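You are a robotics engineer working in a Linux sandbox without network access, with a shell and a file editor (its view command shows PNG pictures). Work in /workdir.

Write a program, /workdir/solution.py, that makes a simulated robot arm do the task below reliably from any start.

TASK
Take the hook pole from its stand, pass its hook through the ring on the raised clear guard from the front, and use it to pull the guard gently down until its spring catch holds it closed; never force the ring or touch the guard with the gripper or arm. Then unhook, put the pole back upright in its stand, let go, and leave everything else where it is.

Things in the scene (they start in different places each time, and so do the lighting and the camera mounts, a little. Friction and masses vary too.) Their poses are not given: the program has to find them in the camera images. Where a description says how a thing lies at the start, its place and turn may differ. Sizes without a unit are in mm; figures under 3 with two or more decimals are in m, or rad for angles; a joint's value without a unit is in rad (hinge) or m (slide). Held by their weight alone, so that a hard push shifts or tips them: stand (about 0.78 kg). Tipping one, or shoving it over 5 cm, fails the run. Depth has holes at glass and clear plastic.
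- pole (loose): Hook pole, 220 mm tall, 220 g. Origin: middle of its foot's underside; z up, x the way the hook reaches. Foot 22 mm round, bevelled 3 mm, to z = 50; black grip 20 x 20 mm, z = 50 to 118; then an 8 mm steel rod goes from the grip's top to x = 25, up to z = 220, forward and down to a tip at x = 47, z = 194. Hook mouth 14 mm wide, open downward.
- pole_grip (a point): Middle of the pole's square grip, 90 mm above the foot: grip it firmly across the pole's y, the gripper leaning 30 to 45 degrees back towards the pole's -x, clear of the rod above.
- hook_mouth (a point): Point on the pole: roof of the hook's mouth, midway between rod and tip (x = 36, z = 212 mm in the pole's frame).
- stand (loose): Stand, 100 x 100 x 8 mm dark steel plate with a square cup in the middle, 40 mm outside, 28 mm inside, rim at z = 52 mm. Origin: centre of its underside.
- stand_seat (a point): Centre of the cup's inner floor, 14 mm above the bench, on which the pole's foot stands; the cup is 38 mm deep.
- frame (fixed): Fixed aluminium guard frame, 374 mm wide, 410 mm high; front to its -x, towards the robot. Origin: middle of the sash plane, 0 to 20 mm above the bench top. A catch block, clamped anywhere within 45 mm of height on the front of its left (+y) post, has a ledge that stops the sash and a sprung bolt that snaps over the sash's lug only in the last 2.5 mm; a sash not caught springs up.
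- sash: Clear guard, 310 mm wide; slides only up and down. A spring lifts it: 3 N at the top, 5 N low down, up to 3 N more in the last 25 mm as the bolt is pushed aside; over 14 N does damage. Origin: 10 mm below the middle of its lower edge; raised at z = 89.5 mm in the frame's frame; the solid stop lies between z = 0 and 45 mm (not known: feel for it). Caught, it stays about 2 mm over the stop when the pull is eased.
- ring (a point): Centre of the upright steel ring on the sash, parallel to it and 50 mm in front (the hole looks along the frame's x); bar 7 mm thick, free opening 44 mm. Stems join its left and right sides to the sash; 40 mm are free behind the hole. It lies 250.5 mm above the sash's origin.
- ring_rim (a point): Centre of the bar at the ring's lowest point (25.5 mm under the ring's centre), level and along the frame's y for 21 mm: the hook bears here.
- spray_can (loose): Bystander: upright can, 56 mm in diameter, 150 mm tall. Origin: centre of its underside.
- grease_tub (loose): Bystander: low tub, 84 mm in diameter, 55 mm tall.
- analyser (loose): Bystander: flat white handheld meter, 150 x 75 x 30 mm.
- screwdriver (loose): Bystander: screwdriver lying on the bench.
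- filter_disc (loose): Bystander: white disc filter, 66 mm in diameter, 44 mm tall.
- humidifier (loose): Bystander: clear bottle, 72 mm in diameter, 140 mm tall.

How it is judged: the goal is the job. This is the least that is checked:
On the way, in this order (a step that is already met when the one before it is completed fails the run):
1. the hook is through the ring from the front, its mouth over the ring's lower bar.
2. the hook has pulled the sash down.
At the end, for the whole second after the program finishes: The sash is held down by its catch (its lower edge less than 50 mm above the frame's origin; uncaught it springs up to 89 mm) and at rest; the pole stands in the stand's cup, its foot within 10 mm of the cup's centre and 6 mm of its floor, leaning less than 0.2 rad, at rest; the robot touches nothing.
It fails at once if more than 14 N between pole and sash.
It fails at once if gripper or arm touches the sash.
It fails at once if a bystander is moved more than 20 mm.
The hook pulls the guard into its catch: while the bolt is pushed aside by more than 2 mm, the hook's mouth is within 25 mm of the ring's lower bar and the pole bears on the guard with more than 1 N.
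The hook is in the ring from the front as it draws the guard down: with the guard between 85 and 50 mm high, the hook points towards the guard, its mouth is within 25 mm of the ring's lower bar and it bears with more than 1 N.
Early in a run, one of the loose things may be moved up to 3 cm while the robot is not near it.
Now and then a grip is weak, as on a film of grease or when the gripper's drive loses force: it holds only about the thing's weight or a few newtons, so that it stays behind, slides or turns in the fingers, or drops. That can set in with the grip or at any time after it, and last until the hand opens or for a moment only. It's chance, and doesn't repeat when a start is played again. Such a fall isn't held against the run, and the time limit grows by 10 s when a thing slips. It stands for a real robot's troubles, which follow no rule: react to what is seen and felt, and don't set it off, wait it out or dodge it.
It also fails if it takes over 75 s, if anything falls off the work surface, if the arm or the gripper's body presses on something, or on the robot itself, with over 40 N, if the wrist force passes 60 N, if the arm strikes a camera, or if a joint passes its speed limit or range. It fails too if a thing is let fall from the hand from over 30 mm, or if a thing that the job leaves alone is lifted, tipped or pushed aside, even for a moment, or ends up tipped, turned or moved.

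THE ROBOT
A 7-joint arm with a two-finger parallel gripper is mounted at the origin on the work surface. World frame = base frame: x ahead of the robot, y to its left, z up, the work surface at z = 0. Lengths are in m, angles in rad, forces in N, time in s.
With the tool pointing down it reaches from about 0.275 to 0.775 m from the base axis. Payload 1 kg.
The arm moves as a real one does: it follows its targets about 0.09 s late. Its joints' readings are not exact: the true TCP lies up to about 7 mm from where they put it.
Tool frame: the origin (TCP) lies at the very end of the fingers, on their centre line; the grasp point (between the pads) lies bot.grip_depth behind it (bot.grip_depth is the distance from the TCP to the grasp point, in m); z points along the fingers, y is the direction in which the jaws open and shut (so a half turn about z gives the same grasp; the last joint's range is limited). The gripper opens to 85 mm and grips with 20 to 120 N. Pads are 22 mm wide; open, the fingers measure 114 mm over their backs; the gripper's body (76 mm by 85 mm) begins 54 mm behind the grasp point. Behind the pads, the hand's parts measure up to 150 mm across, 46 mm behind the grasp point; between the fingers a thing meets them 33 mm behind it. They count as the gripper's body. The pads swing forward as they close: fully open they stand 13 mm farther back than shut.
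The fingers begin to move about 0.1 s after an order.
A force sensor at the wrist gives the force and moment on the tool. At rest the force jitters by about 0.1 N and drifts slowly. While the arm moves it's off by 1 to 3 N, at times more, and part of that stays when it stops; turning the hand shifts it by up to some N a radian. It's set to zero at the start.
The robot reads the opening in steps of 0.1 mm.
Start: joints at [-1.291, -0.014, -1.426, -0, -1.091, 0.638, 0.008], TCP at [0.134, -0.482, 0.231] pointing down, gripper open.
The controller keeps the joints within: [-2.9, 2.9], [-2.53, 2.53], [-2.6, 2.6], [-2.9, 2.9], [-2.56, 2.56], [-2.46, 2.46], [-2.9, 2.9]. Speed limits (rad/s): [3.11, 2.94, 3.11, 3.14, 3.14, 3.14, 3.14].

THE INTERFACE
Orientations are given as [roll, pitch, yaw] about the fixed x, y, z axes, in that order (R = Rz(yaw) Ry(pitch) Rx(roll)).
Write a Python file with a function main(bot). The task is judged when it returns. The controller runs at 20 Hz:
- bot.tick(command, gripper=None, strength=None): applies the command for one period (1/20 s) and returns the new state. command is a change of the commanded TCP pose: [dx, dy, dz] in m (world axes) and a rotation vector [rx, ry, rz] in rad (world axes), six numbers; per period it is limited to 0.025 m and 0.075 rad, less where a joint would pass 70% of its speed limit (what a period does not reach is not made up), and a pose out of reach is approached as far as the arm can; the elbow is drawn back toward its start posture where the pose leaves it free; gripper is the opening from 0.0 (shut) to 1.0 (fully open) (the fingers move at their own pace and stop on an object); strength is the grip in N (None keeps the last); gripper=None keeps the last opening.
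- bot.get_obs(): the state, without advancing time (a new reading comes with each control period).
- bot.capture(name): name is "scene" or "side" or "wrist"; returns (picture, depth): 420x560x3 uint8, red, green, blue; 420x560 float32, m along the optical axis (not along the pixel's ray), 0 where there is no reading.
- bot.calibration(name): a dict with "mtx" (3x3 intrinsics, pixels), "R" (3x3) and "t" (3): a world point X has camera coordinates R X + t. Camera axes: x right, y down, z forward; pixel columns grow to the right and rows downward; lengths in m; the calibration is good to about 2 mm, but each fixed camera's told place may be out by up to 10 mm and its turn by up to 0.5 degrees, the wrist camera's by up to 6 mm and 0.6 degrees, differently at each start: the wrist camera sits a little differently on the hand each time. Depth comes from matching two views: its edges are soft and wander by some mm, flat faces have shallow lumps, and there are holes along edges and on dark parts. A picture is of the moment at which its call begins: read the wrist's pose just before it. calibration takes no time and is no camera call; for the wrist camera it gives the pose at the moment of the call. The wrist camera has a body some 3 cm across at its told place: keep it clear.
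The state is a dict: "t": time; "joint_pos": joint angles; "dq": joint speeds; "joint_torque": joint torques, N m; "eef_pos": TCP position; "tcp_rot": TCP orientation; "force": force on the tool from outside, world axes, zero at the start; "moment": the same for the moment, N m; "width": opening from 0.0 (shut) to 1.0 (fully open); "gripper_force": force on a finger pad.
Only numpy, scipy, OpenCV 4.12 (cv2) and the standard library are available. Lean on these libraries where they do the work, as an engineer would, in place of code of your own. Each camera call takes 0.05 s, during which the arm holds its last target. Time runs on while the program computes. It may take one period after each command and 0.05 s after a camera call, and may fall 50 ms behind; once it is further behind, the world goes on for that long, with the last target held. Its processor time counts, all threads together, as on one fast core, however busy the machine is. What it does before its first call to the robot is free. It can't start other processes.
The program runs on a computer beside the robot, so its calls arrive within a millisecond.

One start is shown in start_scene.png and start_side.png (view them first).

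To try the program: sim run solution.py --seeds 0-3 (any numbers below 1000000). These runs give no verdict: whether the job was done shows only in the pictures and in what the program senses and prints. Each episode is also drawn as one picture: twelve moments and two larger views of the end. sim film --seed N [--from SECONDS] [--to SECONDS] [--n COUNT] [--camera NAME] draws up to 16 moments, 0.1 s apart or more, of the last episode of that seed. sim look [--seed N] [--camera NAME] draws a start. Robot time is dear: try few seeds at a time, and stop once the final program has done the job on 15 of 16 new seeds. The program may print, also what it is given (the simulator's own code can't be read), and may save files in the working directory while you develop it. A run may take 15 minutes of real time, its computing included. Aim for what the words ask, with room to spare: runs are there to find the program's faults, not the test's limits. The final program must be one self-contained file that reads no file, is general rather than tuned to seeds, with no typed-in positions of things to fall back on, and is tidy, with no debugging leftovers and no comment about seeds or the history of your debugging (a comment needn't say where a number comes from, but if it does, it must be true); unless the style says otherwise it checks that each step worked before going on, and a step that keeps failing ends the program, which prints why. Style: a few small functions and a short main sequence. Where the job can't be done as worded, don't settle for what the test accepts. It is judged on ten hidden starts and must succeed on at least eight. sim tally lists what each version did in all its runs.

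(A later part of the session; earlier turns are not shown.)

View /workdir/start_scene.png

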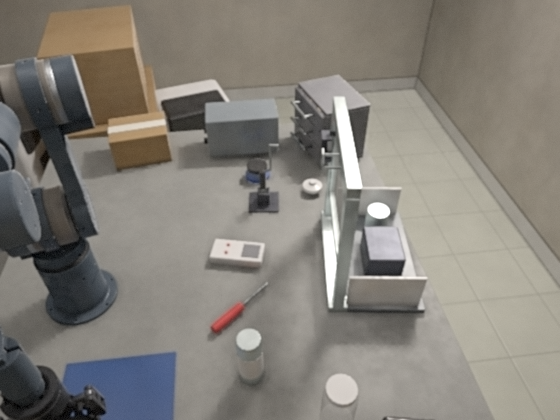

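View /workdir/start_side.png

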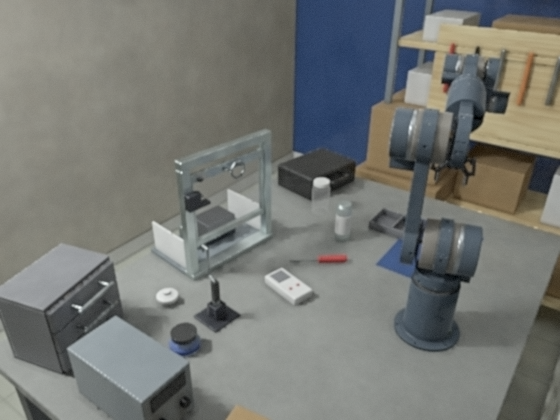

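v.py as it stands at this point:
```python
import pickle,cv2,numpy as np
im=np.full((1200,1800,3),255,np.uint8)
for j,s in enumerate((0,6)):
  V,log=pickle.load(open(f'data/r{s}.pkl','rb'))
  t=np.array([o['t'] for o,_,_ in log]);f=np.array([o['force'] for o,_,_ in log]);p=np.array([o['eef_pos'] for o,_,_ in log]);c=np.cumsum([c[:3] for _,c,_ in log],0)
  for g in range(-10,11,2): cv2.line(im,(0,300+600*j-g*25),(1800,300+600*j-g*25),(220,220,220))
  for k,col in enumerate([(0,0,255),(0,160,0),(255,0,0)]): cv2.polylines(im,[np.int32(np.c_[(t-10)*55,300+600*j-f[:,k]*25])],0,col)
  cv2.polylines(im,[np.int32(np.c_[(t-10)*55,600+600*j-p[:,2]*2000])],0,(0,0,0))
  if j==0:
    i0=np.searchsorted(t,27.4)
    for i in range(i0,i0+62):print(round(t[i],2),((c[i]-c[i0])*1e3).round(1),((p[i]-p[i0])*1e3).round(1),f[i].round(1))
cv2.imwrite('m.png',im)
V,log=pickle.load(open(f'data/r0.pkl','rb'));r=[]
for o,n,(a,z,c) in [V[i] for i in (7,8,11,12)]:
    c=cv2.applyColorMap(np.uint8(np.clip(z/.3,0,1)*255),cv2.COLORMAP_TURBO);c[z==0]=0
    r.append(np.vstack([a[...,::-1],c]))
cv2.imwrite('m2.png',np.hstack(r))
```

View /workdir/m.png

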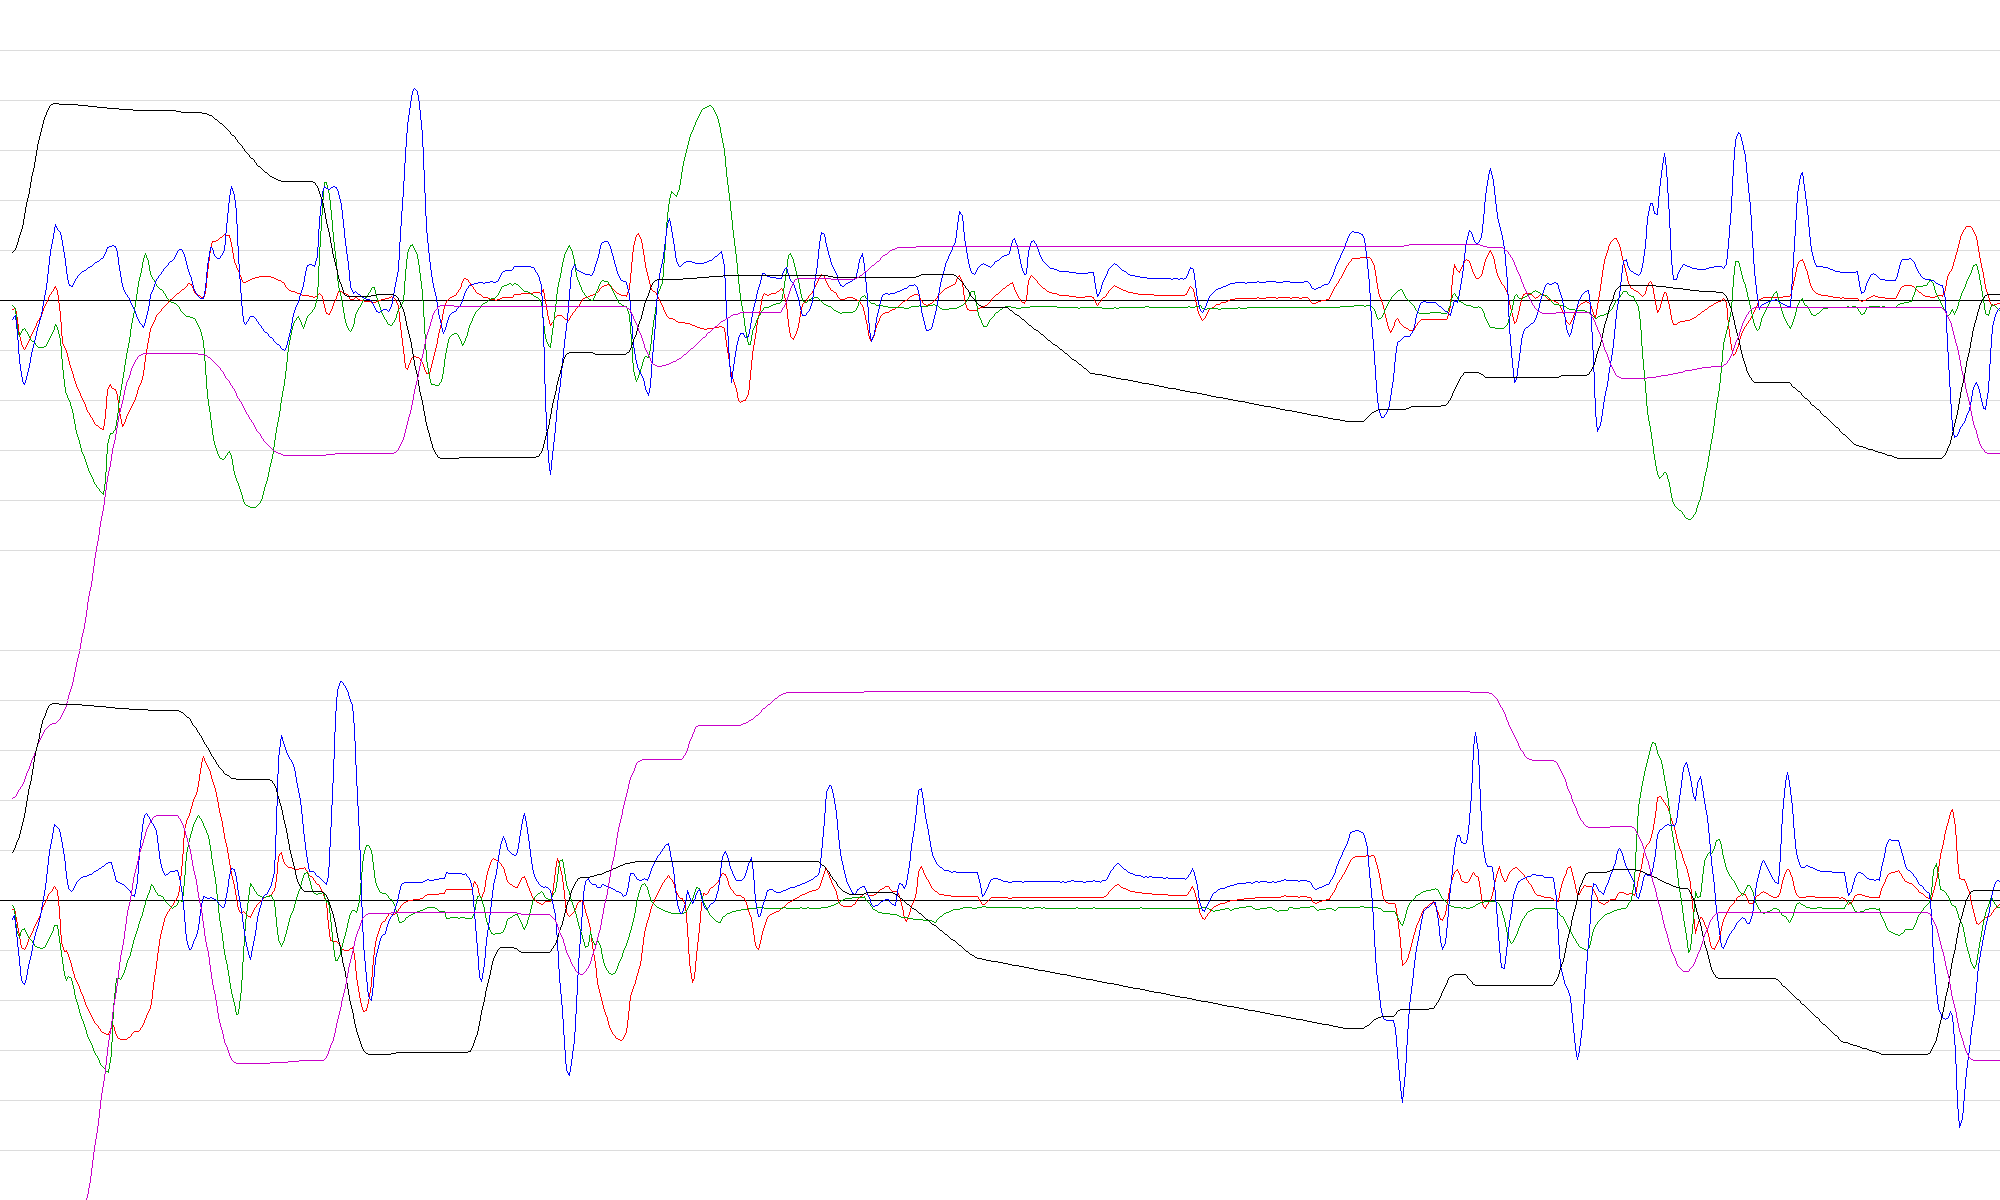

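```bash
cd /workdir; cat > solution.py <<'E'
"""Close a sprung guard with a hook pole, and put the pole back in its stand.

The fixed cameras give the rough places of the frame and the stand. The wrist camera fits shape
models to the ring, the stand and the pole, and watches the pole in the fingers. Every move that
can meet something is slow and guarded by the wrist force. Poses are 4x4 matrices; units m, rad, N.
"""
from itertools import product
from types import SimpleNamespace

import cv2
import numpy as np
from numpy.linalg import inv, norm
from scipy.optimize import least_squares
from scipy.spatial import cKDTree
from scipy.spatial.transform import Rotation

DT = 0.05
TRIES = 6
GRIP, TIGHT_GRIP = 80, 120
LEAN = np.radians(44)           # of the hand from the pole's axis, in the working grasp
HANG = 0.2                      # tilt of the pole when it hangs freely on the ring
BUMP = 4.0                      # force that counts as an unexpected contact

GRIP_POINT = np.array([0, 0, 0.090])
MOUTH = np.array([0.036, 0, 0.212])
ROD = np.array([[0, 0, 115], [25, 0, 126], [25, 0, 216], [47, 0, 216], [47, 0, 194]]) / 1e3
SPINE = np.array([[0, 0, 62, 10], [0, 0, 84, 10], [0, 0, 106, 10], [25, 0, 130, 4], [25, 0, 150, 4],
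                  [25, 0, 170, 4], [25, 0, 190, 4], [25, 0, 212, 4], [45, 0, 216, 4]]) / 1e3  # x y z radius
CORNERS = np.pi / 8 + np.arange(9) * np.pi / 4
RING = np.c_[np.zeros(9), np.cos(CORNERS), np.sin(CORNERS)] * 0.0255 / np.cos(np.pi / 8)
RING_RAISED = (-0.050, 0, 0.340)        # in the frame's frame
ON_BAR, THROUGH = -0.022, 0.007         # mouth above the ring's centre: bearing, and passing through
SHUT = 0.0395                           # least drop of the sash that counts as closed
SEAT, CUP_DEPTH = 0.014, 0.038
HAND = np.array([[0, 40, -65, 30], [0, -40, -65, 30], [0, 0, -110, 45], [77, 0, -143, 25],
                 [0, 0, -170, 45], [0, 0, -240, 55], [0, 0, -310, 60]]) / 1e3  # balls: x y z radius


class Setback(Exception):
    """A step did not work; the job can be taken up again from a fresh grip."""


class Slip(Setback):
    """The pole moved in the fingers but is still held."""


# ---------------------------------------------------------------- geometry

def pose(position=(0, 0, 0), rotvec=(0, 0, 0)):
    T = np.eye(4)
    T[:3, :3], T[:3, 3] = Rotation.from_rotvec(rotvec).as_matrix(), position
    return T


def upright(position, yaw):
    return pose(position, (0, 0, yaw))


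def apply(T, points):
    return np.asarray(points) @ T[:3, :3].T + T[:3, 3]


def azimuth(vector):
    return np.arctan2(vector[1], vector[0])


def wrap(angle):
    return (angle + np.pi) % (2 * np.pi) - np.pi


def difference(A, B):
    """Shift and rotation vector, in world axes, that take pose A to pose B."""
    return B[:3, 3] - A[:3, 3], Rotation.from_matrix(B[:3, :3] @ A[:3, :3].T).as_rotvec()


def between(A, B, share):
    shift, turn = difference(A, B)
    T = pose(A[:3, 3] + share * shift, share * turn)
    T[:3, :3] = T[:3, :3] @ A[:3, :3]
    return T


def leaning(lean):
    """Tool orientation that points down and along +x, with the camera on top."""
    return pose(rotvec=(0, -lean, 0)) @ pose(rotvec=(np.pi, 0, 0))


def wire_distance(points, corners, radius):
    sides = np.diff(corners, axis=0)
    offset = points[:, None] - corners[:-1]
    along = np.clip((offset * sides).sum(-1) / (sides * sides).sum(-1), 0, 1)
    return norm(offset - along[..., None] * sides, axis=-1).min(1) - radius


def box_distance(points, half_width, bottom, top):
    out = abs(points - (0, 0, (bottom + top) / 2)) - (half_width, half_width, (top - bottom) / 2)
    return norm(np.maximum(out, 0), axis=1) + np.minimum(out.max(1), 0)


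def pole_distance(points):
    foot = np.maximum(norm(points[:, :2], axis=1) - 0.011, abs(points[:, 2] - 0.025) - 0.025)
    return np.min([foot, box_distance(points, 0.010, 0.050, 0.118), wire_distance(points, ROD, 0.004)], 0)


def stand_distance(points):
    cup = np.maximum(box_distance(points, 0.020, 0, 0.052), -box_distance(points, 0.014, SEAT, 1))
    return np.minimum(cup, box_distance(points, 0.050, 0, 0.008))


def ring_distance(points):
    return wire_distance(points, RING, 0.0035)


def thinned(points, count):
    return points[::len(points) // count + 1]


def fit(distance, points, guess, free):
    """Fit a shape's pose to points; `free` indexes (x, y, z, rx, ry, rz) in the guess's axes.

    Returns the pose and the share of the points that lie on the shape."""
    if len(points) < 40:
        return guess, 0.0
    local = apply(inv(guess), thinned(points, 350))

    def change(values):
        full = np.zeros(6)
        full[list(free)] = values
        return pose(full[:3] / 1e3, full[3:] / 1e2)

    values = np.zeros(len(free))
    for scale in (5, 1):
        result = least_squares(lambda v: 1e3 * distance(apply(inv(change(v)), local)), values,
                               loss="cauchy", f_scale=scale, x_scale=10, ftol=1e-3, max_nfev=20)
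        values = result.x
    return guess @ change(values), np.mean(abs(result.fun) < 2)


# ---------------------------------------------------------------- robot

class View:
    """One picture with its depth and the camera's pose."""

    def __init__(self, rgb, depth, calibration):
        self.grey = cv2.cvtColor(rgb, cv2.COLOR_RGB2GRAY).astype(np.float32)
        self.depth, K = depth, calibration["mtx"]
        self.focal, self.centre = K.diagonal()[:2], K[:2, 2]
        self.pose = inv(np.block([[calibration["R"], np.c_[calibration["t"]]], [0, 0, 0, 1]]))

    def sample(self, image, points):
        """The image's values where the points appear, and the points' depths."""
        seen = apply(inv(self.pose), points)
        pixel = np.rint(seen[..., :2] / seen[..., 2:] * self.focal + self.centre).astype(int)
        rows, columns = image.shape
        return image[pixel[..., 1].clip(0, rows - 1), pixel[..., 0].clip(0, columns - 1)], seen[..., 2]

    def cloud(self, mask=True):
        v, u = np.nonzero((self.depth > 0) & mask)
        rays = np.c_[(np.c_[u, v] - self.centre) / self.focal, np.ones(len(u))]
        return apply(self.pose, rays * self.depth[v, u, None])


class Arm:
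    """Motion, force and camera access, and the pose of the pole in the hand."""

    def __init__(self, bot):
        self.bot, self.obs = bot, bot.get_obs()
        self.target = self.tcp
        self.grasp = pose(GRIP_POINT) @ leaning(LEAN) @ pose((0, 0, bot.grip_depth))
        self.mount_error = np.zeros(3)      # of the wrist camera, in tool axes
        self.zero = np.zeros(3)
        self.held = None                    # the pole in the tool frame

    @property
    def tcp(self):
        return pose(self.obs["eef_pos"], Rotation.from_euler("xyz", self.obs["tcp_rot"]).as_rotvec())

    @property
    def pole(self):
        return self.tcp @ self.held

    @property
    def force(self):
        return self.obs["force"] - self.zero

    def holding(self, pole):
        """The tool pose that puts the held pole at the given pose."""
        return pole @ inv(self.held)

    def step(self, target, **gripper):
        self.obs = self.bot.tick(np.concatenate(difference(self.target, target)), **gripper)
        self.target = target
        if self.held is not None and self.obs["width"] < 0.15:
            self.held = None
            raise Setback("the pole has left the fingers")

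    def tare(self):
        readings = []
        for _ in range(4):
            self.step(self.target)
            readings.append(self.obs["force"])
        self.zero = np.mean(readings, 0)

    def fingers(self, opening):
        """Open or close the fingers and wait until they stop."""
        self.held = None
        for tick in range(40):
            before = self.obs["width"]
            self.step(self.target, gripper=opening, strength=GRIP)
            if tick > 5 and abs(self.obs["width"] - before) < 0.002:
                break

    def glide(self, goal):
        start = self.target
        shift, turn = map(norm, difference(start, goal))
        ticks = int(max(shift / 0.21, turn / 0.75, np.sqrt(shift / 0.15)) / DT) + 1
        for phase in np.linspace(0, np.pi, ticks + 1)[1:]:
            self.step(between(start, goal, (1 - np.cos(phase)) / 2))

    def move(self, *path):
        """Move through free space along the poses and settle at the last."""
        for goal in path:
            self.glide(goal)
        for _ in range(3):
            for tick in range(20):
                before = self.obs["eef_pos"]
                self.step(goal)
                shift, turn = map(norm, difference(self.tcp, goal))
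                if tick > 1 and shift < 0.0015 and norm(self.obs["eef_pos"] - before) < 0.0003:
                    break
            if shift < 0.003 and turn < 0.02:
                return
            self.target = self.tcp          # part of a command was not carried out
            self.glide(goal)
        raise Setback("the arm does not reach its goal")

    def creep(self, goal, speed, until=None):
        """Move slowly, watching the pole. True if `until` (by default a bump) ended the move."""
        start = self.target
        shift, turn = map(norm, difference(start, goal))
        ticks = int(max(shift, 0.15 * turn) / speed / DT) + 1
        for tick in range(1, ticks + 4):
            self.step(between(start, goal, min(tick / ticks, 1)))
            if until() if until else norm(self.force) > BUMP:
                return True
            if self.held is not None and tick % 8 == 0:
                self.check_grip()
        return False

    def look(self, camera="wrist"):
        self.obs = self.bot.get_obs()
        calibration = self.bot.calibration(camera)
        view = View(*self.bot.capture(camera), calibration)
        if camera == "wrist":
            view.pose[:3, 3] -= self.tcp[:3, :3] @ self.mount_error
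        return view

    def near_points(self):
        """What the wrist camera sees close to the hand, in the tool frame."""
        view = self.look()
        return apply(inv(self.tcp), view.cloud(view.depth < 0.19))

    def check_grip(self):
        """Measure the pole in the fingers; raise if it has moved."""
        seen = pole_in_hand(self.near_points(), self.held)
        if seen is None:
            self.held = None
            raise Setback("the pole is not seen in the fingers")
        ends = [(0, 0, 0), MOUTH]
        moved = norm(apply(seen, ends) - apply(self.held, ends), axis=1).max()
        if moved > 0.004:
            self.held = seen
            self.step(self.target, strength=TIGHT_GRIP)
            raise Slip(f"the pole moved {1e3 * moved:.0f} mm in the fingers")


# ---------------------------------------------------------------- perception

def camera_mount_error(points):
    """How far the open pads appear from where they are."""
    x, y, z = points.T
    pads = (abs(x) < 0.025) & (abs(z + 0.025) < 0.02) & (abs(abs(y) - 0.045) < 0.012)
    faces = pads & (abs(x) < 0.008) & (abs(z + 0.028) < 0.01)
    middle = np.mean([np.median(y[faces & (y * side > 0)]) for side in (1, -1)])
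    return np.array([np.percentile(x[pads], 85) - 0.011, middle, np.percentile(z[pads], 98) + 0.013])


def pole_in_hand(points, expected):
    """The pole in the tool frame, or None. Between the pads it can only slide and turn."""
    x, y, z = abs(points[:, 0]), abs(points[:, 1]), points[:, 2]
    hand = ((x < 0.03) & (y > 0.008)) | ((x < 0.045) & (z < -0.048))
    points = thinned(points[~hand], 1500)

    def distance(p):
        return pole_distance(apply(inv(expected), p))

    points = points[(abs(points[:, 1]) < 0.008) | (distance(points) < 0.015)]
    change, support = fit(distance, points, np.eye(4), (0, 2, 4))
    if 0 < support < 0.8:
        starts = [pose(rotvec=(0, turn, 0)) @ pose(slide * expected[:3, 2])
                  for turn, slide in product(np.arange(-0.8, 0.9, 0.2), np.arange(-0.045, 0.07, 0.015))]
        few = thinned(points, 60)
        starts.sort(key=lambda T: abs(distance(apply(inv(T), few))).clip(0, 0.015).sum())
        fits = [fit(distance, points, start, (0, 2, 4)) for start in starts[:3]]
        change, support = max(fits + [(change, support)], key=lambda result: result[1])
    return change @ expected if support > 0.6 else None


def rough_frame(points):
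    """The frame's pose, from its top beam."""
    reach = norm(points[:, :2], axis=1)
    beam = points[(abs(points[:, 2] - 0.41) < 0.03) & (points[:, 0] > 0.4) & (reach < 0.95), :2]
    if len(beam) < 100:
        raise Setback("the frame is not in sight")
    for band in (0.06, 0.025):
        dx, dy, x, y = cv2.fitLine(beam.astype(np.float32), cv2.DIST_L1, 0, 1e-3, 1e-3).ravel()
        along = np.array([dx, dy]) * np.sign(dy)
        normal = np.array([along[1], -along[0]])
        beam = beam[abs((beam - (x, y)) @ normal) < band]
    middle = along * np.percentile(beam @ along, [1, 99]).mean() + normal * np.median(beam @ normal)
    return upright((*middle, 0.01), azimuth(normal))


def clear_of_frame(frame, points, margin):
    x, y, _ = apply(inv(frame), points).T
    return (x < -margin) | (abs(y) > 0.187 + margin)


def rough_stand_places(views, points, frame):
    """Likely places of the pole's foot, best first: thin dark columns that stand on the bench."""
    places = np.mgrid[0.2:0.8:0.005, -0.55:0.55:0.005, SEAT:1].reshape(3, -1).T
    places = places[clear_of_frame(frame, places, 0.03) & (norm(places, axis=1) < 0.8)]
    solid = cKDTree(points[abs(points[:, 2] - 0.08) < 0.04])
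    places = places[solid.query(places + (0, 0, 0.06), distance_upper_bound=0.03)[0] < 0.03]
    column = np.stack([places + (0, 0, z) for z in (0.015, 0.035, 0.055, 0.075, 0.09)])
    contrast = []
    for view in views:
        shade = np.log(cv2.GaussianBlur(view.grey, (0, 0), 0.8) + 5)
        aside = np.cross(column[2:] - view.pose[:3, 3], (0, 0, 1))
        aside *= 0.028 / norm(aside, axis=-1, keepdims=True)
        flanks = [view.sample(shade, column[2:] + side * aside)[0].mean(0) for side in (1, -1)]
        contrast.append(np.min(flanks, 0) - view.sample(shade, column)[0].mean(0))
    best = []
    for place in places[np.argsort(-np.sum(contrast, 0) - np.min(contrast, 0))]:
        if len(best) < 3 and all(norm(place - other) > 0.08 for other in best):
            best.append(place)
    return best


def refine_pole(points, pole):
    """The pole's fitted pose, and the share of its length that the points bear out."""
    points = points[norm(points - apply(pole, (0.01, 0, 0.13)), axis=1) < 0.12]
    for margin in (0.02, 0.008):
        local = apply(inv(pole), points)
        near = (pole_distance(local) < margin) & (local[:, 2] > 0.045)
        pole, support = fit(pole_distance, points[near], pole, range(6))
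    if not support:
        return pole, 0.0
    gaps = cKDTree(points).query(apply(pole, SPINE[:, :3]))[0] - SPINE[:, 3]
    return pole, support * np.mean(abs(gaps) < 0.004)


def search_pole(view, frame, place):
    """Look for the pole in any attitude: try dark slender things as its grip, and refine the best."""
    glass = cv2.morphologyEx(np.uint8(view.depth == 0), cv2.MORPH_OPEN, np.ones((9, 9))) > 0
    behind = cv2.morphologyEx(view.depth + 2 * np.float32(glass), cv2.MORPH_CLOSE, np.ones((45, 45)))
    slender = (view.depth > 0.17) & (behind - view.depth > 0.006)
    dark = view.cloud(slender & (view.grey < 0.75 * np.median(view.grey)))
    dark = dark[clear_of_frame(frame, dark, 0.02) & (norm(dark[:, :2] - place[:2], axis=1) < 0.3)]
    cells, counts = np.unique(np.rint(dark / 0.012), axis=0, return_counts=True)
    if not len(cells):
        return None
    grips = cells[np.argsort(-counts)[:120]] * 0.012
    rays = grips - view.pose[:3, 3]
    grips += 0.01 * rays / norm(rays, axis=1, keepdims=True)

    turns = Rotation.from_euler("ZYZ", [
        (heading, tilt, roll - heading) for tilt in np.arange(9) * np.pi / 14
        for heading in np.linspace(0, 2 * np.pi, int(28 * np.sin(tilt)) + 1, endpoint=False)
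        for roll in heading * (tilt > 1) + np.arange(8) * np.pi / 4])
    spines = (SPINE[:, :3] - SPINE[1, :3]) @ turns.as_matrix().transpose(0, 2, 1)
    nearest = cv2.erode(np.where(slender, view.depth, 9), np.ones((13, 13)))
    seen, depth = view.sample(nearest, grips[:, None, None] + spines)
    misfit = abs(seen - depth + SPINE[:, 3] + 0.004).clip(0.004, 0.03).sum(-1)

    points, fits = view.cloud(slender), []
    for grip in np.argsort(misfit.min(1))[:6]:
        guess = pose(grips[grip], turns[misfit[grip].argmin()].as_rotvec()) @ pose(-SPINE[1, :3])
        fits.append(refine_pole(points, guess))
        if fits[-1][1] > 0.8:
            break
    pole, score = max(fits, key=lambda result: result[1])
    return pole if score > 0.6 else None


def fit_stand(points, guess):
    local = apply(inv(guess), points)
    around = norm(local[:, :2], axis=1) < 0.11
    cup = local[around & (norm(local[:, :2], axis=1) < 0.06) & (abs(local[:, 2] - 0.048) < 0.008)]
    if len(cup) > 40:
        guess = guess @ pose((*np.median(cup[:, :2], 0), 0))
        local = apply(inv(guess), points)
    near = (norm(local[:, :2], axis=1) < 0.07) & (local[:, 2] > 0.005) & (local[:, 2] < 0.056)
    fits = [fit(stand_distance, points[near], guess @ upright((0, 0, 0), yaw), (0, 1, 2, 5))
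            for yaw in (0, 0.5, -0.5)]
    stand, support = max(fits, key=lambda result: result[1])
    if support < 0.55:
        raise Setback("the stand is not recognised")
    return stand


def sash_rail_height(points, ring):
    """Top of the sash's lower rail, in the ring's frame."""
    x, y, z = apply(inv(ring), points).T
    rail = (abs(x - 0.048) < 0.012) & (abs(y) < 0.12) & (z < -0.15)
    if rail.sum() < 40:
        raise Setback("the sash is not in sight")
    return np.percentile(z[rail], 95)


def measure_ring(arm, cell):
    """Measure the raised ring, with the hand turned as it will be for hooking."""
    arm.move(cell.ring @ pose((-0.11, -0.045, -0.10)) @ arm.grasp)
    points = arm.look().cloud()
    local = apply(inv(cell.ring), points)
    near = (abs(local - (-0.005, 0, 0)) < (0.028, 0.065, 0.06)).all(1)
    guess = cell.ring @ pose(np.median(local[near], 0)) if near.any() else cell.ring
    ring, support = fit(ring_distance, points[near], guess, (0, 1, 2, 5))
    if support < 0.6:
        raise Setback("the ring is not recognised")
    cell.ring, cell.rail = ring, sash_rail_height(points, ring)
    cell.frame = ring @ inv(pose(RING_RAISED))
    cell.ring_known = True


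def survey(arm):
    """What the job keeps track of. `ring` is the ring when raised, `drop` how far the sash is down."""
    arm.mount_error = camera_mount_error(arm.near_points())
    views = [arm.look("scene"), arm.look("side")]
    points = np.vstack([view.cloud() for view in views])
    frame = rough_frame(points)
    arm.glide(pose((0.05, 0.03, 0.11)) @ arm.target)
    return SimpleNamespace(frame=frame, ring=frame @ pose(RING_RAISED), ring_known=False, rail=None,
                           drop=0.0, stand=None, places=rough_stand_places(views, points, frame))


# ---------------------------------------------------------------- taking the pole

def find_pole(arm, cell):
    """Look at the likely places in turn. Returns the pole's pose and the points seen."""
    for place in cell.places:
        arm.move(upright(place, azimuth(place) / 2) @ pose((-0.10, 0, 0.19)) @ arm.grasp)
        view = arm.look()
        pole = search_pole(view, cell.frame, place)
        if pole is not None:
            return pole, view.cloud(view.depth > 0.17)
    raise Setback("the pole is not in sight")


def grasp_pose(pole, grasp):
    """The tool pose for a grasp, drawn back if need be to keep the fingertips off the bench."""
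    tool = pole @ grasp
    lowest = tool[2, 3] - 0.011 * abs(tool[2, 0]) - 0.015 * abs(tool[2, 1])
    return tool @ pose((0, 0, -max(0.003 - lowest, 0) / max(-tool[2, 2], 0.3)))


def choose_grasp(arm, cell, pole, points):
    """The working grasp if it is handy, else the handiest one that keeps the hand clear."""
    points = thinned(points, 20000)
    obstacles = cKDTree(points[pole_distance(apply(inv(pole), points)) > 0.025])
    bearing = azimuth(pole[:, 3])
    handy = (upright((0, 0, 0), bearing) @ leaning(0.45))[:3, 2]
    options = [(arm.grasp, -0.25)] + [
        (upright(GRIP_POINT - (0, 0, 0.005), face * np.pi / 2) @ leaning(lean) @ upright((0, 0, 0.015), twist),
         abs(twist) + 0.6 * abs(lean - LEAN))
        for face, lean, twist in product(range(4), (LEAN, 1.05, 1.3), (0, 0.3, -0.3))]
    ranked = []
    for grasp, penalty in options:
        tool = grasp_pose(pole, grasp)
        balls = apply(tool, HAND[:, :3])
        if (tool[2, 2] < -0.25 and abs(wrap(azimuth(tool[:, 0]) - bearing)) < 2.85
                and (obstacles.query(balls)[0] > HAND[:, 3]).all()
                and clear_of_frame(cell.frame, balls, HAND[:, 3] + 0.02).all()):
            ranked.append((np.arccos(tool[:3, 2] @ handy) + penalty, grasp))
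    if not ranked:
        raise Setback("the pole lies where the hand cannot get at it")
    return min(ranked, key=lambda option: option[0])[1]


def take_pole(arm, cell):
    """Grip the pole wherever it is. True if the grasp is the one for hooking."""
    pole, points = find_pole(arm, cell)
    cell.places = [pole[:3, 3]]
    grasp = choose_grasp(arm, cell, pole, points)
    lying = pole[2, 2] < 0.8
    above = grasp_pose(pole, grasp) @ pose((0, 0, -0.15))
    arm.move(*[pose((0, 0, 0.1)) @ above] * int(lying), above)
    points = arm.look().cloud()
    pole, score = refine_pole(points, pole)
    if score < 0.45:
        raise Setback("the pole is not where it was seen")
    if cell.stand is None:
        cell.stand = fit_stand(points, upright(pole[:3, 3] - (0, 0, SEAT), azimuth(pole[:, 0])))
    tool = grasp_pose(pole, grasp)
    if lying:
        arm.step(arm.target, gripper=0.55)
    arm.move(tool @ pose((0, 0, -0.035)))
    arm.tare()
    if arm.creep(tool, 0.05):
        arm.glide(tool @ pose((0, 0, -0.15)))
        raise Setback("the fingers met something on their way to the pole")
    arm.move(tool)
    arm.fingers(0)
    if not 0.17 < arm.obs["width"] < 0.3:
        raise Setback("the fingers did not close on the pole's grip")
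    arm.held = pole_in_hand(arm.near_points(), inv(aligned(grasp, inv(pole) @ tool)))
    if arm.held is None:
        raise Setback("the pole is not seen in the fingers")
    return grasp is arm.grasp


def aligned(grasp, tool):
    """The tool in the pole's frame once the closing pads have squared the pole up between them."""
    face = np.rint(grasp[:3, 1])
    squared = tool.copy()
    squared[:3, :3] = Rotation.align_vectors([face], [tool[:3, 1]])[0].as_matrix() @ tool[:3, :3]
    return squared


def in_cup(pole, cell):
    foot = apply(inv(cell.stand), pole[:3, 3])
    return norm(foot[:2]) < 0.014 and foot[2] < SEAT + CUP_DEPTH


def on_ring(pole, cell):
    x, y, z = apply(inv(cell.ring) @ pole, MOUTH)
    return abs(x) < 0.012 and abs(y) < 0.025 and -0.125 < z < 0.02


def lift_clear(arm, cell):
    """Bring the held pole up and away from the frame, to where it can travel."""
    if arm.pole[2, 3] < 0.075 or arm.pole[2, 2] < 0.8:
        arm.creep(pose((0, 0, 0.06)) @ arm.target, 0.05, until=lambda: False)
        arm.check_grip()
    x, y, _ = apply(inv(cell.frame), arm.target[:3, 3])
    lying = arm.pole[2, 2] < 0.8
    place = apply(cell.frame, (min(x, -0.25 if lying else -0.15), y, 0))
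    place[2] = max(arm.target[2, 3], 0.28 if lying else 0.23)
    arm.glide(pose(place - arm.target[:3, 3]) @ arm.target)
    if lying:
        arm.glide(upright(place, azimuth(place)) @ leaning(0.2))


# ---------------------------------------------------------------- working the guard

def mouth_at(cell, x, z, tilt=0.0):
    """The pole's pose with its mouth at (x, z) from the raised ring's centre."""
    return cell.ring @ pose((x, 0, z), (0, -tilt, 0)) @ pose(-MOUTH)


def drop_at_mouth(arm, cell):
    """How far the sash is down, if the mouth bears on the ring."""
    return ON_BAR - apply(inv(cell.ring) @ arm.pole, MOUTH)[2]


def hook_in(arm, cell):
    """Pass the hook through the raised ring from the front."""
    lift_clear(arm, cell)
    arm.move(arm.holding(mouth_at(cell, -0.055, THROUGH)), arm.holding(mouth_at(cell, -0.03, THROUGH)))
    arm.check_grip()
    arm.tare()
    if arm.creep(arm.holding(mouth_at(cell, 0, THROUGH)), 0.02):
        arm.glide(arm.holding(mouth_at(cell, -0.05, THROUGH)))
        cell.ring_known = False
        raise Setback("the hook struck the ring")


def pull(arm, cell, limit):
    """Draw the sash down, over the bolt, until the solid stop is felt."""
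    def down(drop, speed, until):
        return arm.creep(arm.holding(mouth_at(cell, 0, ON_BAR - drop)), speed, until)

    if not down(0.012, 0.025, lambda: arm.force[2] > 2) or drop_at_mouth(arm, cell) < -0.01:
        arm.move(arm.holding(mouth_at(cell, 0, THROUGH)))
        arm.creep(arm.holding(mouth_at(cell, -0.05, THROUGH)), 0.03)
        cell.ring_known = False
        raise Setback("the mouth did not settle on the ring's bar")

    loads, past_bolt = [], False

    def at_stop():
        # The load rises while the bolt is pushed aside and then dips; the next rise is the stop.
        nonlocal past_bolt
        loads.append(arm.force[2])
        past_bolt |= max(loads) > 6.5 and np.mean(loads[-4:]) < max(loads) - 2.2
        return norm(arm.force) > limit + 1 or loads[-1] > (limit - 2.5 if past_bolt else limit)

    if not down(0.036, 0.022, at_stop) and not down(0.10, 0.007, at_stop):
        raise Setback("no stop was felt")
    arm.step(pose((0, 0, 0.001)) @ arm.target)


def ease(arm, cell):
    """Let the sash up until it stops following the hook, and note where it stays."""
    def unloaded():
        slid_off = apply(inv(arm.held), (0, 0, 0))[2] > 0.09
        return arm.force[2] < 1 or drop_at_mouth(arm, cell) < -0.002 or slid_off

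    arm.creep(pose((0, 0, 0.11)) @ arm.target, 0.018, unloaded)
    cell.drop = max(drop_at_mouth(arm, cell), 0)


def hook_out(arm, cell):
    """Lift the hook off the bar, draw it out of the ring, and see where the sash stays."""
    for x in (0, -0.03):
        if arm.creep(arm.holding(mouth_at(cell, x, THROUGH - cell.drop)), 0.025):
            raise Setback("the hook caught on its way out")
    arm.move(arm.holding(mouth_at(cell, -0.06, THROUGH - cell.drop)),
             arm.holding(mouth_at(cell, -0.08, THROUGH)))
    cell.drop = cell.rail - sash_rail_height(arm.look().cloud(), cell.ring)


def close_guard(arm, cell):
    if on_ring(arm.pole, cell):
        cell.drop = max(drop_at_mouth(arm, cell), 0)
        arm.creep(arm.holding(mouth_at(cell, 0, ON_BAR + 0.012 - cell.drop)), 0.03, until=lambda: False)
        arm.move(arm.target)
        arm.tare()
    else:
        hook_in(arm, cell)
    for limit in (10.3, 11.3):
        if cell.drop < SHUT:
            pull(arm, cell, limit)
            ease(arm, cell)
    hook_out(arm, cell)
    if cell.drop < SHUT:
        raise Setback("the catch does not hold the sash")


# ---------------------------------------------------------------- letting the pole go

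def despite_slips(action):
    """Repeat an action that is as urgent after a slip as before; it is told how many there were."""
    for slips in range(12):
        try:
            return action(slips)
        except Slip as slip:
            print(slip)
    raise Setback("the pole keeps slipping")


def let_go(arm):
    arm.fingers(1)
    arm.move(arm.target @ pose((0, 0, -0.15)))


def seat_pose(arm, cell):
    """The pole in the cup, its hook as near to facing away from the robot as the hand can turn it."""
    seat = apply(cell.stand, (0, 0, SEAT))
    bearing, hand = azimuth(seat), azimuth(inv(arm.held)[:, 2])
    return upright(seat, bearing + np.clip(wrap(hand - bearing / 2), -0.8, 0.8) - hand)


def lower_into_cup(arm, cell, slips):
    seat = seat_pose(arm, cell)
    if not in_cup(arm.pole, cell):
        entry = seat.copy()
        if slips > 1:                       # it swings in the fingers: let the cup set it upright
            entry[:3, :3] = arm.pole[:3, :3]
        arm.move(arm.holding(pose((0, 0, CUP_DEPTH + 0.012)) @ entry))
        arm.check_grip()
        arm.tare()
        if arm.creep(arm.holding(pose((0, 0, CUP_DEPTH - 0.01)) @ entry), 0.025):
            arm.glide(pose((0, 0, 0.03)) @ arm.target)
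            raise Setback("the foot struck the cup")

    def landed():
        return arm.force[2] > 3.5 or arm.pole[2, 3] < seat[2, 3] + 0.001 * slips - 0.003

    if arm.pole[2, 3] < seat[2, 3] + 0.007 or not arm.creep(arm.holding(pose((0, 0, 0.006)) @ seat), 0.03, landed):
        arm.creep(arm.holding(pose((0, 0, -0.005)) @ seat), 0.008, landed)


def put_in_stand(arm, cell):
    """Stand the pole in the cup, let go, and see that it stays."""
    if not in_cup(arm.pole, cell):
        despite_slips(lambda _: lift_clear(arm, cell))
        seat = seat_pose(arm, cell)
        hand = upright(seat[:3, 3], azimuth(arm.holding(seat)[:, 2]))
        aside = hand[:3, :3] @ (-0.11, -0.07 * np.sign(seat[1, 3]), 0)
        view = arm.holding(pose(aside + (0, 0, 0.11)) @ seat)
        arm.move(*[pose((0, 0, 0.07)) @ view] * int(norm(difference(arm.target, view)[1]) > 0.7), view)
        cell.stand = fit_stand(arm.look().cloud(), cell.stand)
    despite_slips(lambda slips: lower_into_cup(arm, cell, slips))
    pole = arm.pole
    cell.places = [pole[:3, 3]]
    let_go(arm)
    pole, score = refine_pole(arm.look().cloud(), pole)
    foot = apply(inv(cell.stand), pole[:3, 3]) - (0, 0, SEAT)
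    if score < 0.45 or norm(foot[:2]) > 0.008 or abs(foot[2]) > 0.005 or pole[2, 2] < np.cos(0.17):
        raise Setback("the pole does not stand properly in the cup")


def hang_on_ring(arm, cell):
    """Let the sash up gently and leave the pole hanging still on the ring."""
    despite_slips(lambda _: ease(arm, cell))
    despite_slips(lambda _: arm.creep(arm.holding(mouth_at(cell, 0, ON_BAR - cell.drop, HANG)), 0.03))
    cell.places = [arm.pole[:3, 3]]
    let_go(arm)


def empty_hand(arm, cell):
    """After a setback: open the hand, with the pole left somewhere safe if it is still held."""
    if arm.held is None:
        place = arm.target[:3, 3] - GRIP_POINT
        if arm.obs["width"] < 0.9:
            low = np.r_[place[:2], SEAT]
            around = [low + cell.frame[:3, :3] @ shift for shift in ((-0.1, 0.1, 0), (-0.1, -0.1, 0))]
            cell.places = [np.maximum(place, low), *around]
            let_go(arm)
    elif on_ring(arm.pole, cell):
        hang_on_ring(arm, cell)
    else:
        put_in_stand(arm, cell)


def do_job(arm, cell):
    empty_hand(arm, cell)
    while True:
        if cell.drop < SHUT and not cell.ring_known:
            measure_ring(arm, cell)
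        can_hook = take_pole(arm, cell)
        if on_ring(arm.pole, cell) or (can_hook and cell.drop < SHUT):
            close_guard(arm, cell)
        put_in_stand(arm, cell)
        if cell.drop >= SHUT:
            return


def main(bot):
    arm = Arm(bot)
    cell = survey(arm)
    for _ in range(TRIES):
        try:
            do_job(arm, cell)
            print(f"done: the sash is caught {1e3 * cell.drop:.0f} mm down and the pole is in its stand")
            return
        except Setback as why:
            print(f"{arm.obs['t']:.1f} s: {why}")
    print("giving up: too many setbacks")
E
cat > v.py <<'E'
from solution import *
import pickle,time
np.set_printoptions(precision=1,suppress=True)
def sh(T): return None if T is None else np.r_[T[:3,3]*1e3, np.degrees(Rotation.from_matrix(T[:3,:3]).as_euler('xyz'))]
E=[]
for s in range(12):
    d=pickle.load(open(f'data/s{s}.pkl','rb'));t=time.process_time()
    vs=[View(*d[n]) for n in('scene','side')];P=np.vstack([v.cloud() for v in vs]);F=rough_frame(P)
    o=d['obs'];T=pose(o["eef_pos"], Rotation.from_euler("xyz", o["tcp_rot"]).as_rotvec());v=View(*d['wrist'])
    e=camera_mount_error(apply(inv(T),v.cloud(v.depth<.19)))*1e3;E.append(e)
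    print(s,e,np.array(rough_stand_places(vs,P,F))[:,:2].ravel()*1e3,round(time.process_time()-t,2))
print(np.mean(E,0))
for s in (0,6,9,2):
  V,log,F,S=pickle.load(open(f'data/w{s}.pkl','rb'))
  for (tag,n,r,T) in V[2:]:
    v=View(*r);t=time.process_time()
    if 'pole' in tag:
        p=search_pole(v,F,S[:3,3]);print(s,tag,sh(p),round(time.process_time()-t,2),refine_pole(v.cloud(),p)[1],sh(fit_stand(v.cloud(),pose([.02,-.02,-.014])@p)))
    else: print(s,tag,sh(search_pole(v,F,F[:3,3])),camera_mount_error(apply(inv(T),v.cloud(v.depth<.19)))*1e3)
E
OMP_NUM_THREADS=1 python3 v.py
```

```text
0 [-2.7  2.1 -0.9] [450. 405. 610. 285. 565. 450.] 0.09
1 [-1.7 -3.7 -1.2] [ 425.  330.  550.  415.  520. -255.] 0.08
2 [-3.9  0.9 -0.4] [ 500.  280.  230. -430.  535.  385.] 0.08
3 [ 0.9  0.4 -2.5] [565. 240. 530. 405. 670. 390.] 0.08
4 [1.5 0.5 2.9] [ 460.  220.  525.  415.  725. -320.] 0.08
5 [4.4 1.7 1.8] [ 400. -215.  555.  365.  715.  300.] 0.07
6 [ 0.1  2.2 -3.2] [ 445. -185.  510.  445.  505.  265.] 0.08
7 [ 0.3 -1.4 -1.3] [530. 345. 630. -65. 645. 275.] 0.08
8 [-1.  -1.8 -0.4] [ 475. -290.  530.  440.  625.  495.] 0.08
9 [ 0.5  2.6 -2.1] [ 600. -175.  705.  370.  550.  455.] 0.08
10 [-3.  -3.4  1.5] [ 465.  300.  530.  465.  535. -250.] 0.08
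11 [-4.7  1.8  0.5] [ 440. -180.  540.  415.  255. -430.] 0.08
[-0.8  0.2 -0.4]
0 start None [-2.7  2.1 -0.9]
0 ring1 None [-2.6  2.2 -2.4]
0 ring2 None [-2.7  2.1 -1.8]
Traceback (most recent call last):
  File "/workdir/v.py", line 18, in <module>
    p=search_pole(v,F,S[:3,3]);print(s,tag,sh(p),round(time.process_time()-t,2),refine_pole(v.cloud(),p)[1],sh(fit_stand(v.cloud(),pose([.02,-.02,-.014])@p)))
                                                                                ~~~~~~~~~~~^^^^^^^^^^^^^
  File "/workdir/solution.py", line 352, in refine_pole
    points = points[norm(points - apply(pole, (0.01, 0, 0.13)), axis=1) < 0.12]
                                  ~~~~~^^^^^^^^^^^^^^^^^^^^^^^
  File "/workdir/solution.py", line 60, in apply
    return np.asarray(points) @ T[:3, :3].T + T[:3, 3]
                                ~^^^^^^^^
TypeError: 'NoneType' object is not subscriptable
```

```bash
cd /workdir; cat > v2.py <<'E'
import solution,pickle,time,inspect
from solution import *
np.set_printoptions(precision=1,suppress=True,linewidth=160)
def sh(T): return None if T is None else np.r_[T[:3,3]*1e3, np.degrees(Rotation.from_matrix(T[:3,:3]).as_euler('xyz'))]
src=inspect.getsource(search_pole).replace("        if fits[-1][1] > 0.8:","        print('   ',misfit[grip].min(),sh(guess),sh(fits[-1][0]),fits[-1][1])\n        if fits[-1][1] > 0.8:").replace("    cells, counts","    ims.append(np.dstack([slender*255,slender*(view.grey<.75*np.median(view.grey))*255,view.grey]).astype(np.uint8))\n    cells, counts")
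exec(src);ims=[]
for s in (0,6,9,2):
  V,log,F,S=pickle.load(open(f'data/w{s}.pkl','rb'))
  tag,n,r,T=V[5];v=View(*r);t=time.process_time();p=search_pole(v,F,S[:3,3]);print(s,sh(p),time.process_time()-t)
cv2.imwrite('m.png',np.hstack(ims))
E
OMP_NUM_THREADS=1 python3 v2.py
```

View /workdir/m.png

```text
    0.0368793468274269 [647.3 504.9 150.3  64.3   0.  131.5] [662.2 495.2 148.1  53.3  29.4 129.4] 0.19106957424714432
    0.03742630251102651 [652.  606.1 168.2  72.1 -43.6  64. ] [ 684.9  599.1  208.1 -157.8  -80.6  -79.5] 0.053523035230352296
    0.03779981699217323 [640.1 678.3 186.7  90.  -45.   27.9] [670.1 702.5 209.5 122.5 -68.2 -14.4] 0.4025341130604289
    0.042458207718022285 [640.2 666.1 186.7  90.  -45.   27.9] [652.8 687.4 191.6  93.  -33.3  16.7] 0.2761627906976744
    0.046701166699976975 [691.7 485.4 155.8 -72.1 -43.6 -12.5] [707.4 484.5 181.5 -85.5 -34.4   8.7] 0.3078491335372069
    0.048893563764477 [625.2 643.7 186.6  90.  -45.   40.3] [656.4 663.9 184.7  89.5 -25.7  20. ] 0.3101217656012177
0 None 0.468220331
    0.04415584585959575 [ 403.7 -369.5   46.4  107.9  -43.6  -25.4] [ 363.2 -366.1   49.2 -130.9  -68.  -130. ] 0.15503875968992248
    0.04466326488237466 [ 403.7 -357.3   46.3  107.9  -43.6  -25.4] [ 354.6 -367.2   42.1 -100.   -38.8 -154.3] 0.17098943323727184
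    0.04924386530100285 [518.1 -48.3   2.7  90.  -45.  -83.8] [509.7 -24.5  -4.5  62.1  54.4 -97. ] 0.35798381162619575
    0.050367758963260206 [228.  -94.   14.2  90.    0.   90. ] [ 252.1 -100.2   23.6   94.5  -11.1   94.4] 0.4825102880658436
    0.05254579057252775 [ 654.1 -261.9   22.8 -180.   -77.1   90. ] [ 655.4 -241.    23.6 -166.6  -79.9   76.2] 0.46740965889902064
    0.05471779102897448 [ 654.1 -274.1   22.8 -180.   -77.1   90. ] [ 648.8 -249.    23.1  109.2  -62.3  157.1] 0.4239316239316239
6 None 0.41661905999999993
    0.037853456702181376 [ 650.6 -102.3  331.8  -90.   -45.    -3.1] [ 659.  -101.2  330.   -38.1  -81.4  -44.7] 0.19373219373219372
    0.04703782807265957 [ 638.4 -102.1  331.7  -90.   -45.    -3.1] [ 658.7 -110.3  329.4    2.2  -89.   -86. ] 0.1989934185056136
    0.062 [588.6 -90.6 295.1  64.3   0.  117.7] [ 661.7 -139.3  339.3   97.3   88.2 -166.7] 0.19405320813771515
    0.0633795596584437 [ 650.9 -126.9  331.6  -90.   -45.    -3.1] [ 660.1 -105.6  339.5  -99.6  -86.4   17.1] 0.09655172413793102
    0.06548188344302408 [ 591.8 -192.4   26.7    0.     0.     0. ] [ 597.1 -199.2   21.6    0.2   -0.5    7.4] 0.9237536656891495
9 [ 597.1 -199.2   21.6    0.2   -0.5    7.4] 0.29791684500000004
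    0.04742139870706748 [484.  265.9  16.8  12.8  -1.4  44.8] [506.3 250.5  15.5  -0.6  -0.3   0.7] 0.8988095238095238
2 [506.3 250.5  15.5  -0.6  -0.3   0.7] 0.13170076100000006
```

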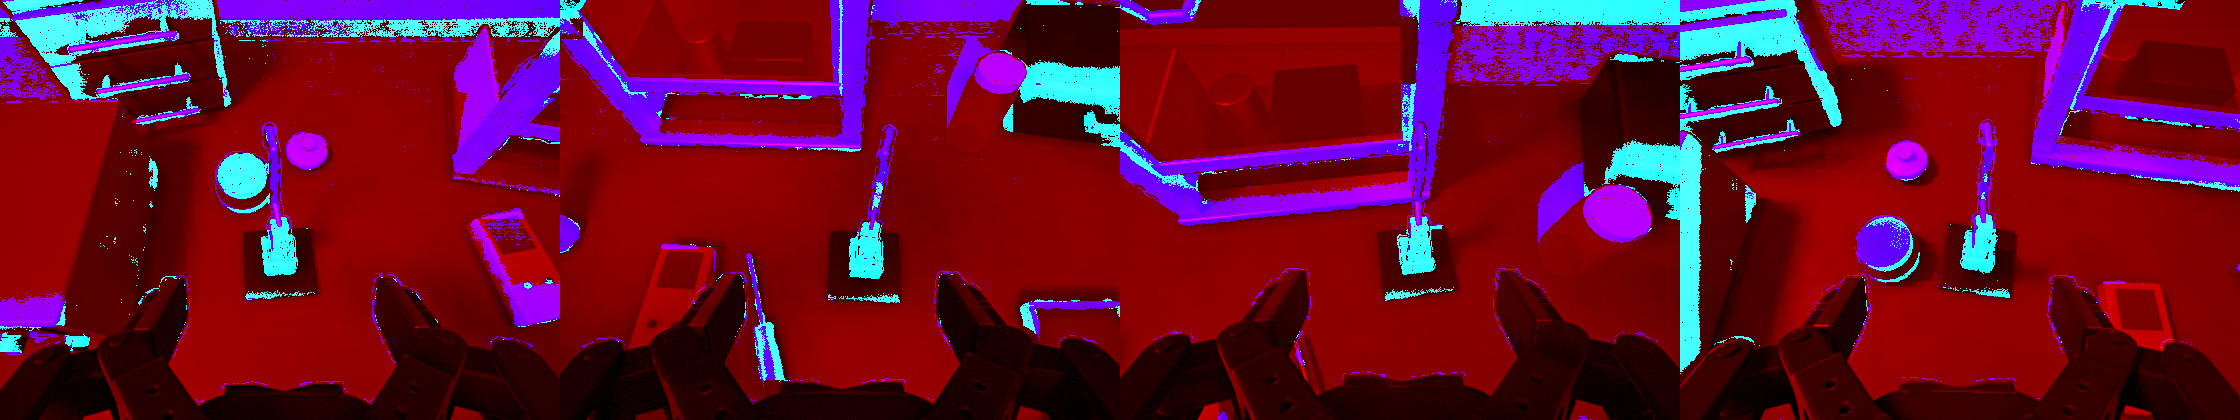

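```bash
cd /workdir; cat > ed.py <<'E'
import re
s=open('solution.py').read()
a=s.index('def search_pole');b=s.index('def fit_stand')
s=s[:a]+'''def pole_guesses(view, slender, grips):
    """The few poses with the grip at one of the given points that best match the slender things."""
    turns = Rotation.from_euler("ZYZ", [
        (heading, tilt, roll) for tilt in np.arange(9) * np.pi / 14
        for heading in np.linspace(0, 2 * np.pi, int(28 * np.sin(tilt)) + 1, endpoint=False)
        for roll in np.arange(8) * np.pi / 4])

    def misses(depth_image, model):
        points = grips[:, None, None] + (model - SPINE[1, :3]) @ turns.as_matrix().transpose(0, 2, 1)
        seen, depth = view.sample(depth_image, points)
        return seen - depth

    depth = np.where(slender, view.depth, 9)
    solid = abs(misses(cv2.erode(depth, np.ones((13, 13))), SPINE[:, :3]) + SPINE[:, 3] + 0.004)
    misfit = solid.clip(0.004, 0.025).sum(-1) + 0.01 * (abs(misses(depth, AIR)) < 0.015).sum(-1)
    return [pose(grips[i], turns[misfit[i].argmin()].as_rotvec()) @ pose(-SPINE[1, :3])
            for i in np.argsort(misfit.min(1))[:4]]


def search_pole(view, frame, place):
    """Look for the pole in any attitude, trying dark slender things as its grip, nearest first."""
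    glass = cv2.morphologyEx(np.uint8(view.depth == 0), cv2.MORPH_OPEN, np.ones((9, 9)))
    behind = cv2.morphologyEx(view.depth + 2 * glass, cv2.MORPH_CLOSE, np.ones((33, 33)))
    slender = (view.depth > 0.17) & (behind - view.depth > 0.007)
    dark = view.cloud(slender & (view.grey < 0.75 * np.median(view.grey)))
    dark = dark[clear_of_frame(frame, dark, 0.02) & (norm(dark[:, :2] - place[:2], axis=1) < 0.3)]
    cells, counts = np.unique(np.rint(dark / 0.012), axis=0, return_counts=True)
    grips = cells[counts > 12] * 0.012
    grips = grips[np.argsort(norm(grips[:, :2] - place[:2], axis=1))][:300]
    rays = grips - view.pose[:3, 3]
    grips += 0.01 * rays / norm(rays, axis=1, keepdims=True)
    points, best, best_score = view.cloud(slender), None, 0.65
    for first in range(0, len(grips), 60):
        for guess in pole_guesses(view, slender, grips[first:first + 60]):
            pole, score = refine_pole(points, guess)
            if score > 0.8:
                return pole
            if score > best_score:
                best, best_score = pole, score
    return best


'''+s[b:]
s=s.replace("CORNERS = np","AIR = np.array([[-3, 0, 165], [53, 0, 150], [25, 28, 165], [25, -28, 165], [30, 0, 85]]) / 1e3  # beside it\nCORNERS = np",1)
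open('solution.py','w').write(s)
E
python3 ed.py; OMP_NUM_THREADS=1 python3 v.py | tail -21
```

```text
[-0.8  0.2 -0.4]
0 start None [-2.7  2.1 -0.9]
0 ring1 None [-2.6  2.2 -2.4]
0 ring2 None [-2.7  2.1 -1.8]
0 pole1 [450.2 403.4  17.3   0.4  -0.1  12. ] 0.19 0.9319526627218935 [449.1 404.7   3.3   0.4  -0.1   6.3]
0 pole2 [450.  403.1  17.2   0.4  -0.1  13.1] 0.11 0.9608433734939759 [449.7 403.9   3.3   0.4   0.    3.7]
6 start None [ 0.1  2.2 -3.2]
6 ring1 None [ 0.1  2.1 -2.5]
6 ring2 None [ 0.1  2.1 -3.5]
6 pole1 [ 444.1 -212.6   19.2   -0.2    0.2  -11.2] 0.11 0.8962264150943396 [ 444.3 -214.     4.8   -0.2    0.2   -3.6]
6 pole2 [ 445.  -212.6   19.8   -0.7   -0.2  -13.8] 0.11 0.9461077844311377 [ 444.2 -213.4    5.2   -0.7   -0.1   -3.9]
9 start None [ 0.5  2.6 -2.1]
9 ring1 None [ 0.4  2.6 -1.4]
9 ring2 None [ 0.5  2.6 -2.2]
9 pole1 [ 597.1 -199.2   21.6    0.2   -0.5    7.4] 0.14 0.9237536656891495 [ 597.9 -198.9    8.4    0.2   -0.5    5.6]
9 pole2 [ 596.4 -200.    21.6   -0.8   -0.6    3.7] 0.1 0.9337539432176656 [ 596.5 -199.7    8.1   -0.8   -0.5    5.9]
2 start None [-3.9  0.9 -0.4]
2 ring1 None [-4.   1.  -0.6]
2 ring2 None [-4.1  0.9 -0.5]
2 pole1 [506.3 250.5  15.5  -0.6  -0.3   0.7] 0.1 0.9020771513353115 [505.9 251.2   1.9  -0.6  -0.4  -7.5]
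2 pole2 [505.1 250.8  15.2  -0.9  -0.2  -0.2] 0.12 0.9571428571428572 [505.5 253.1   1.7  -0.8  -0.3  -7.8]
```

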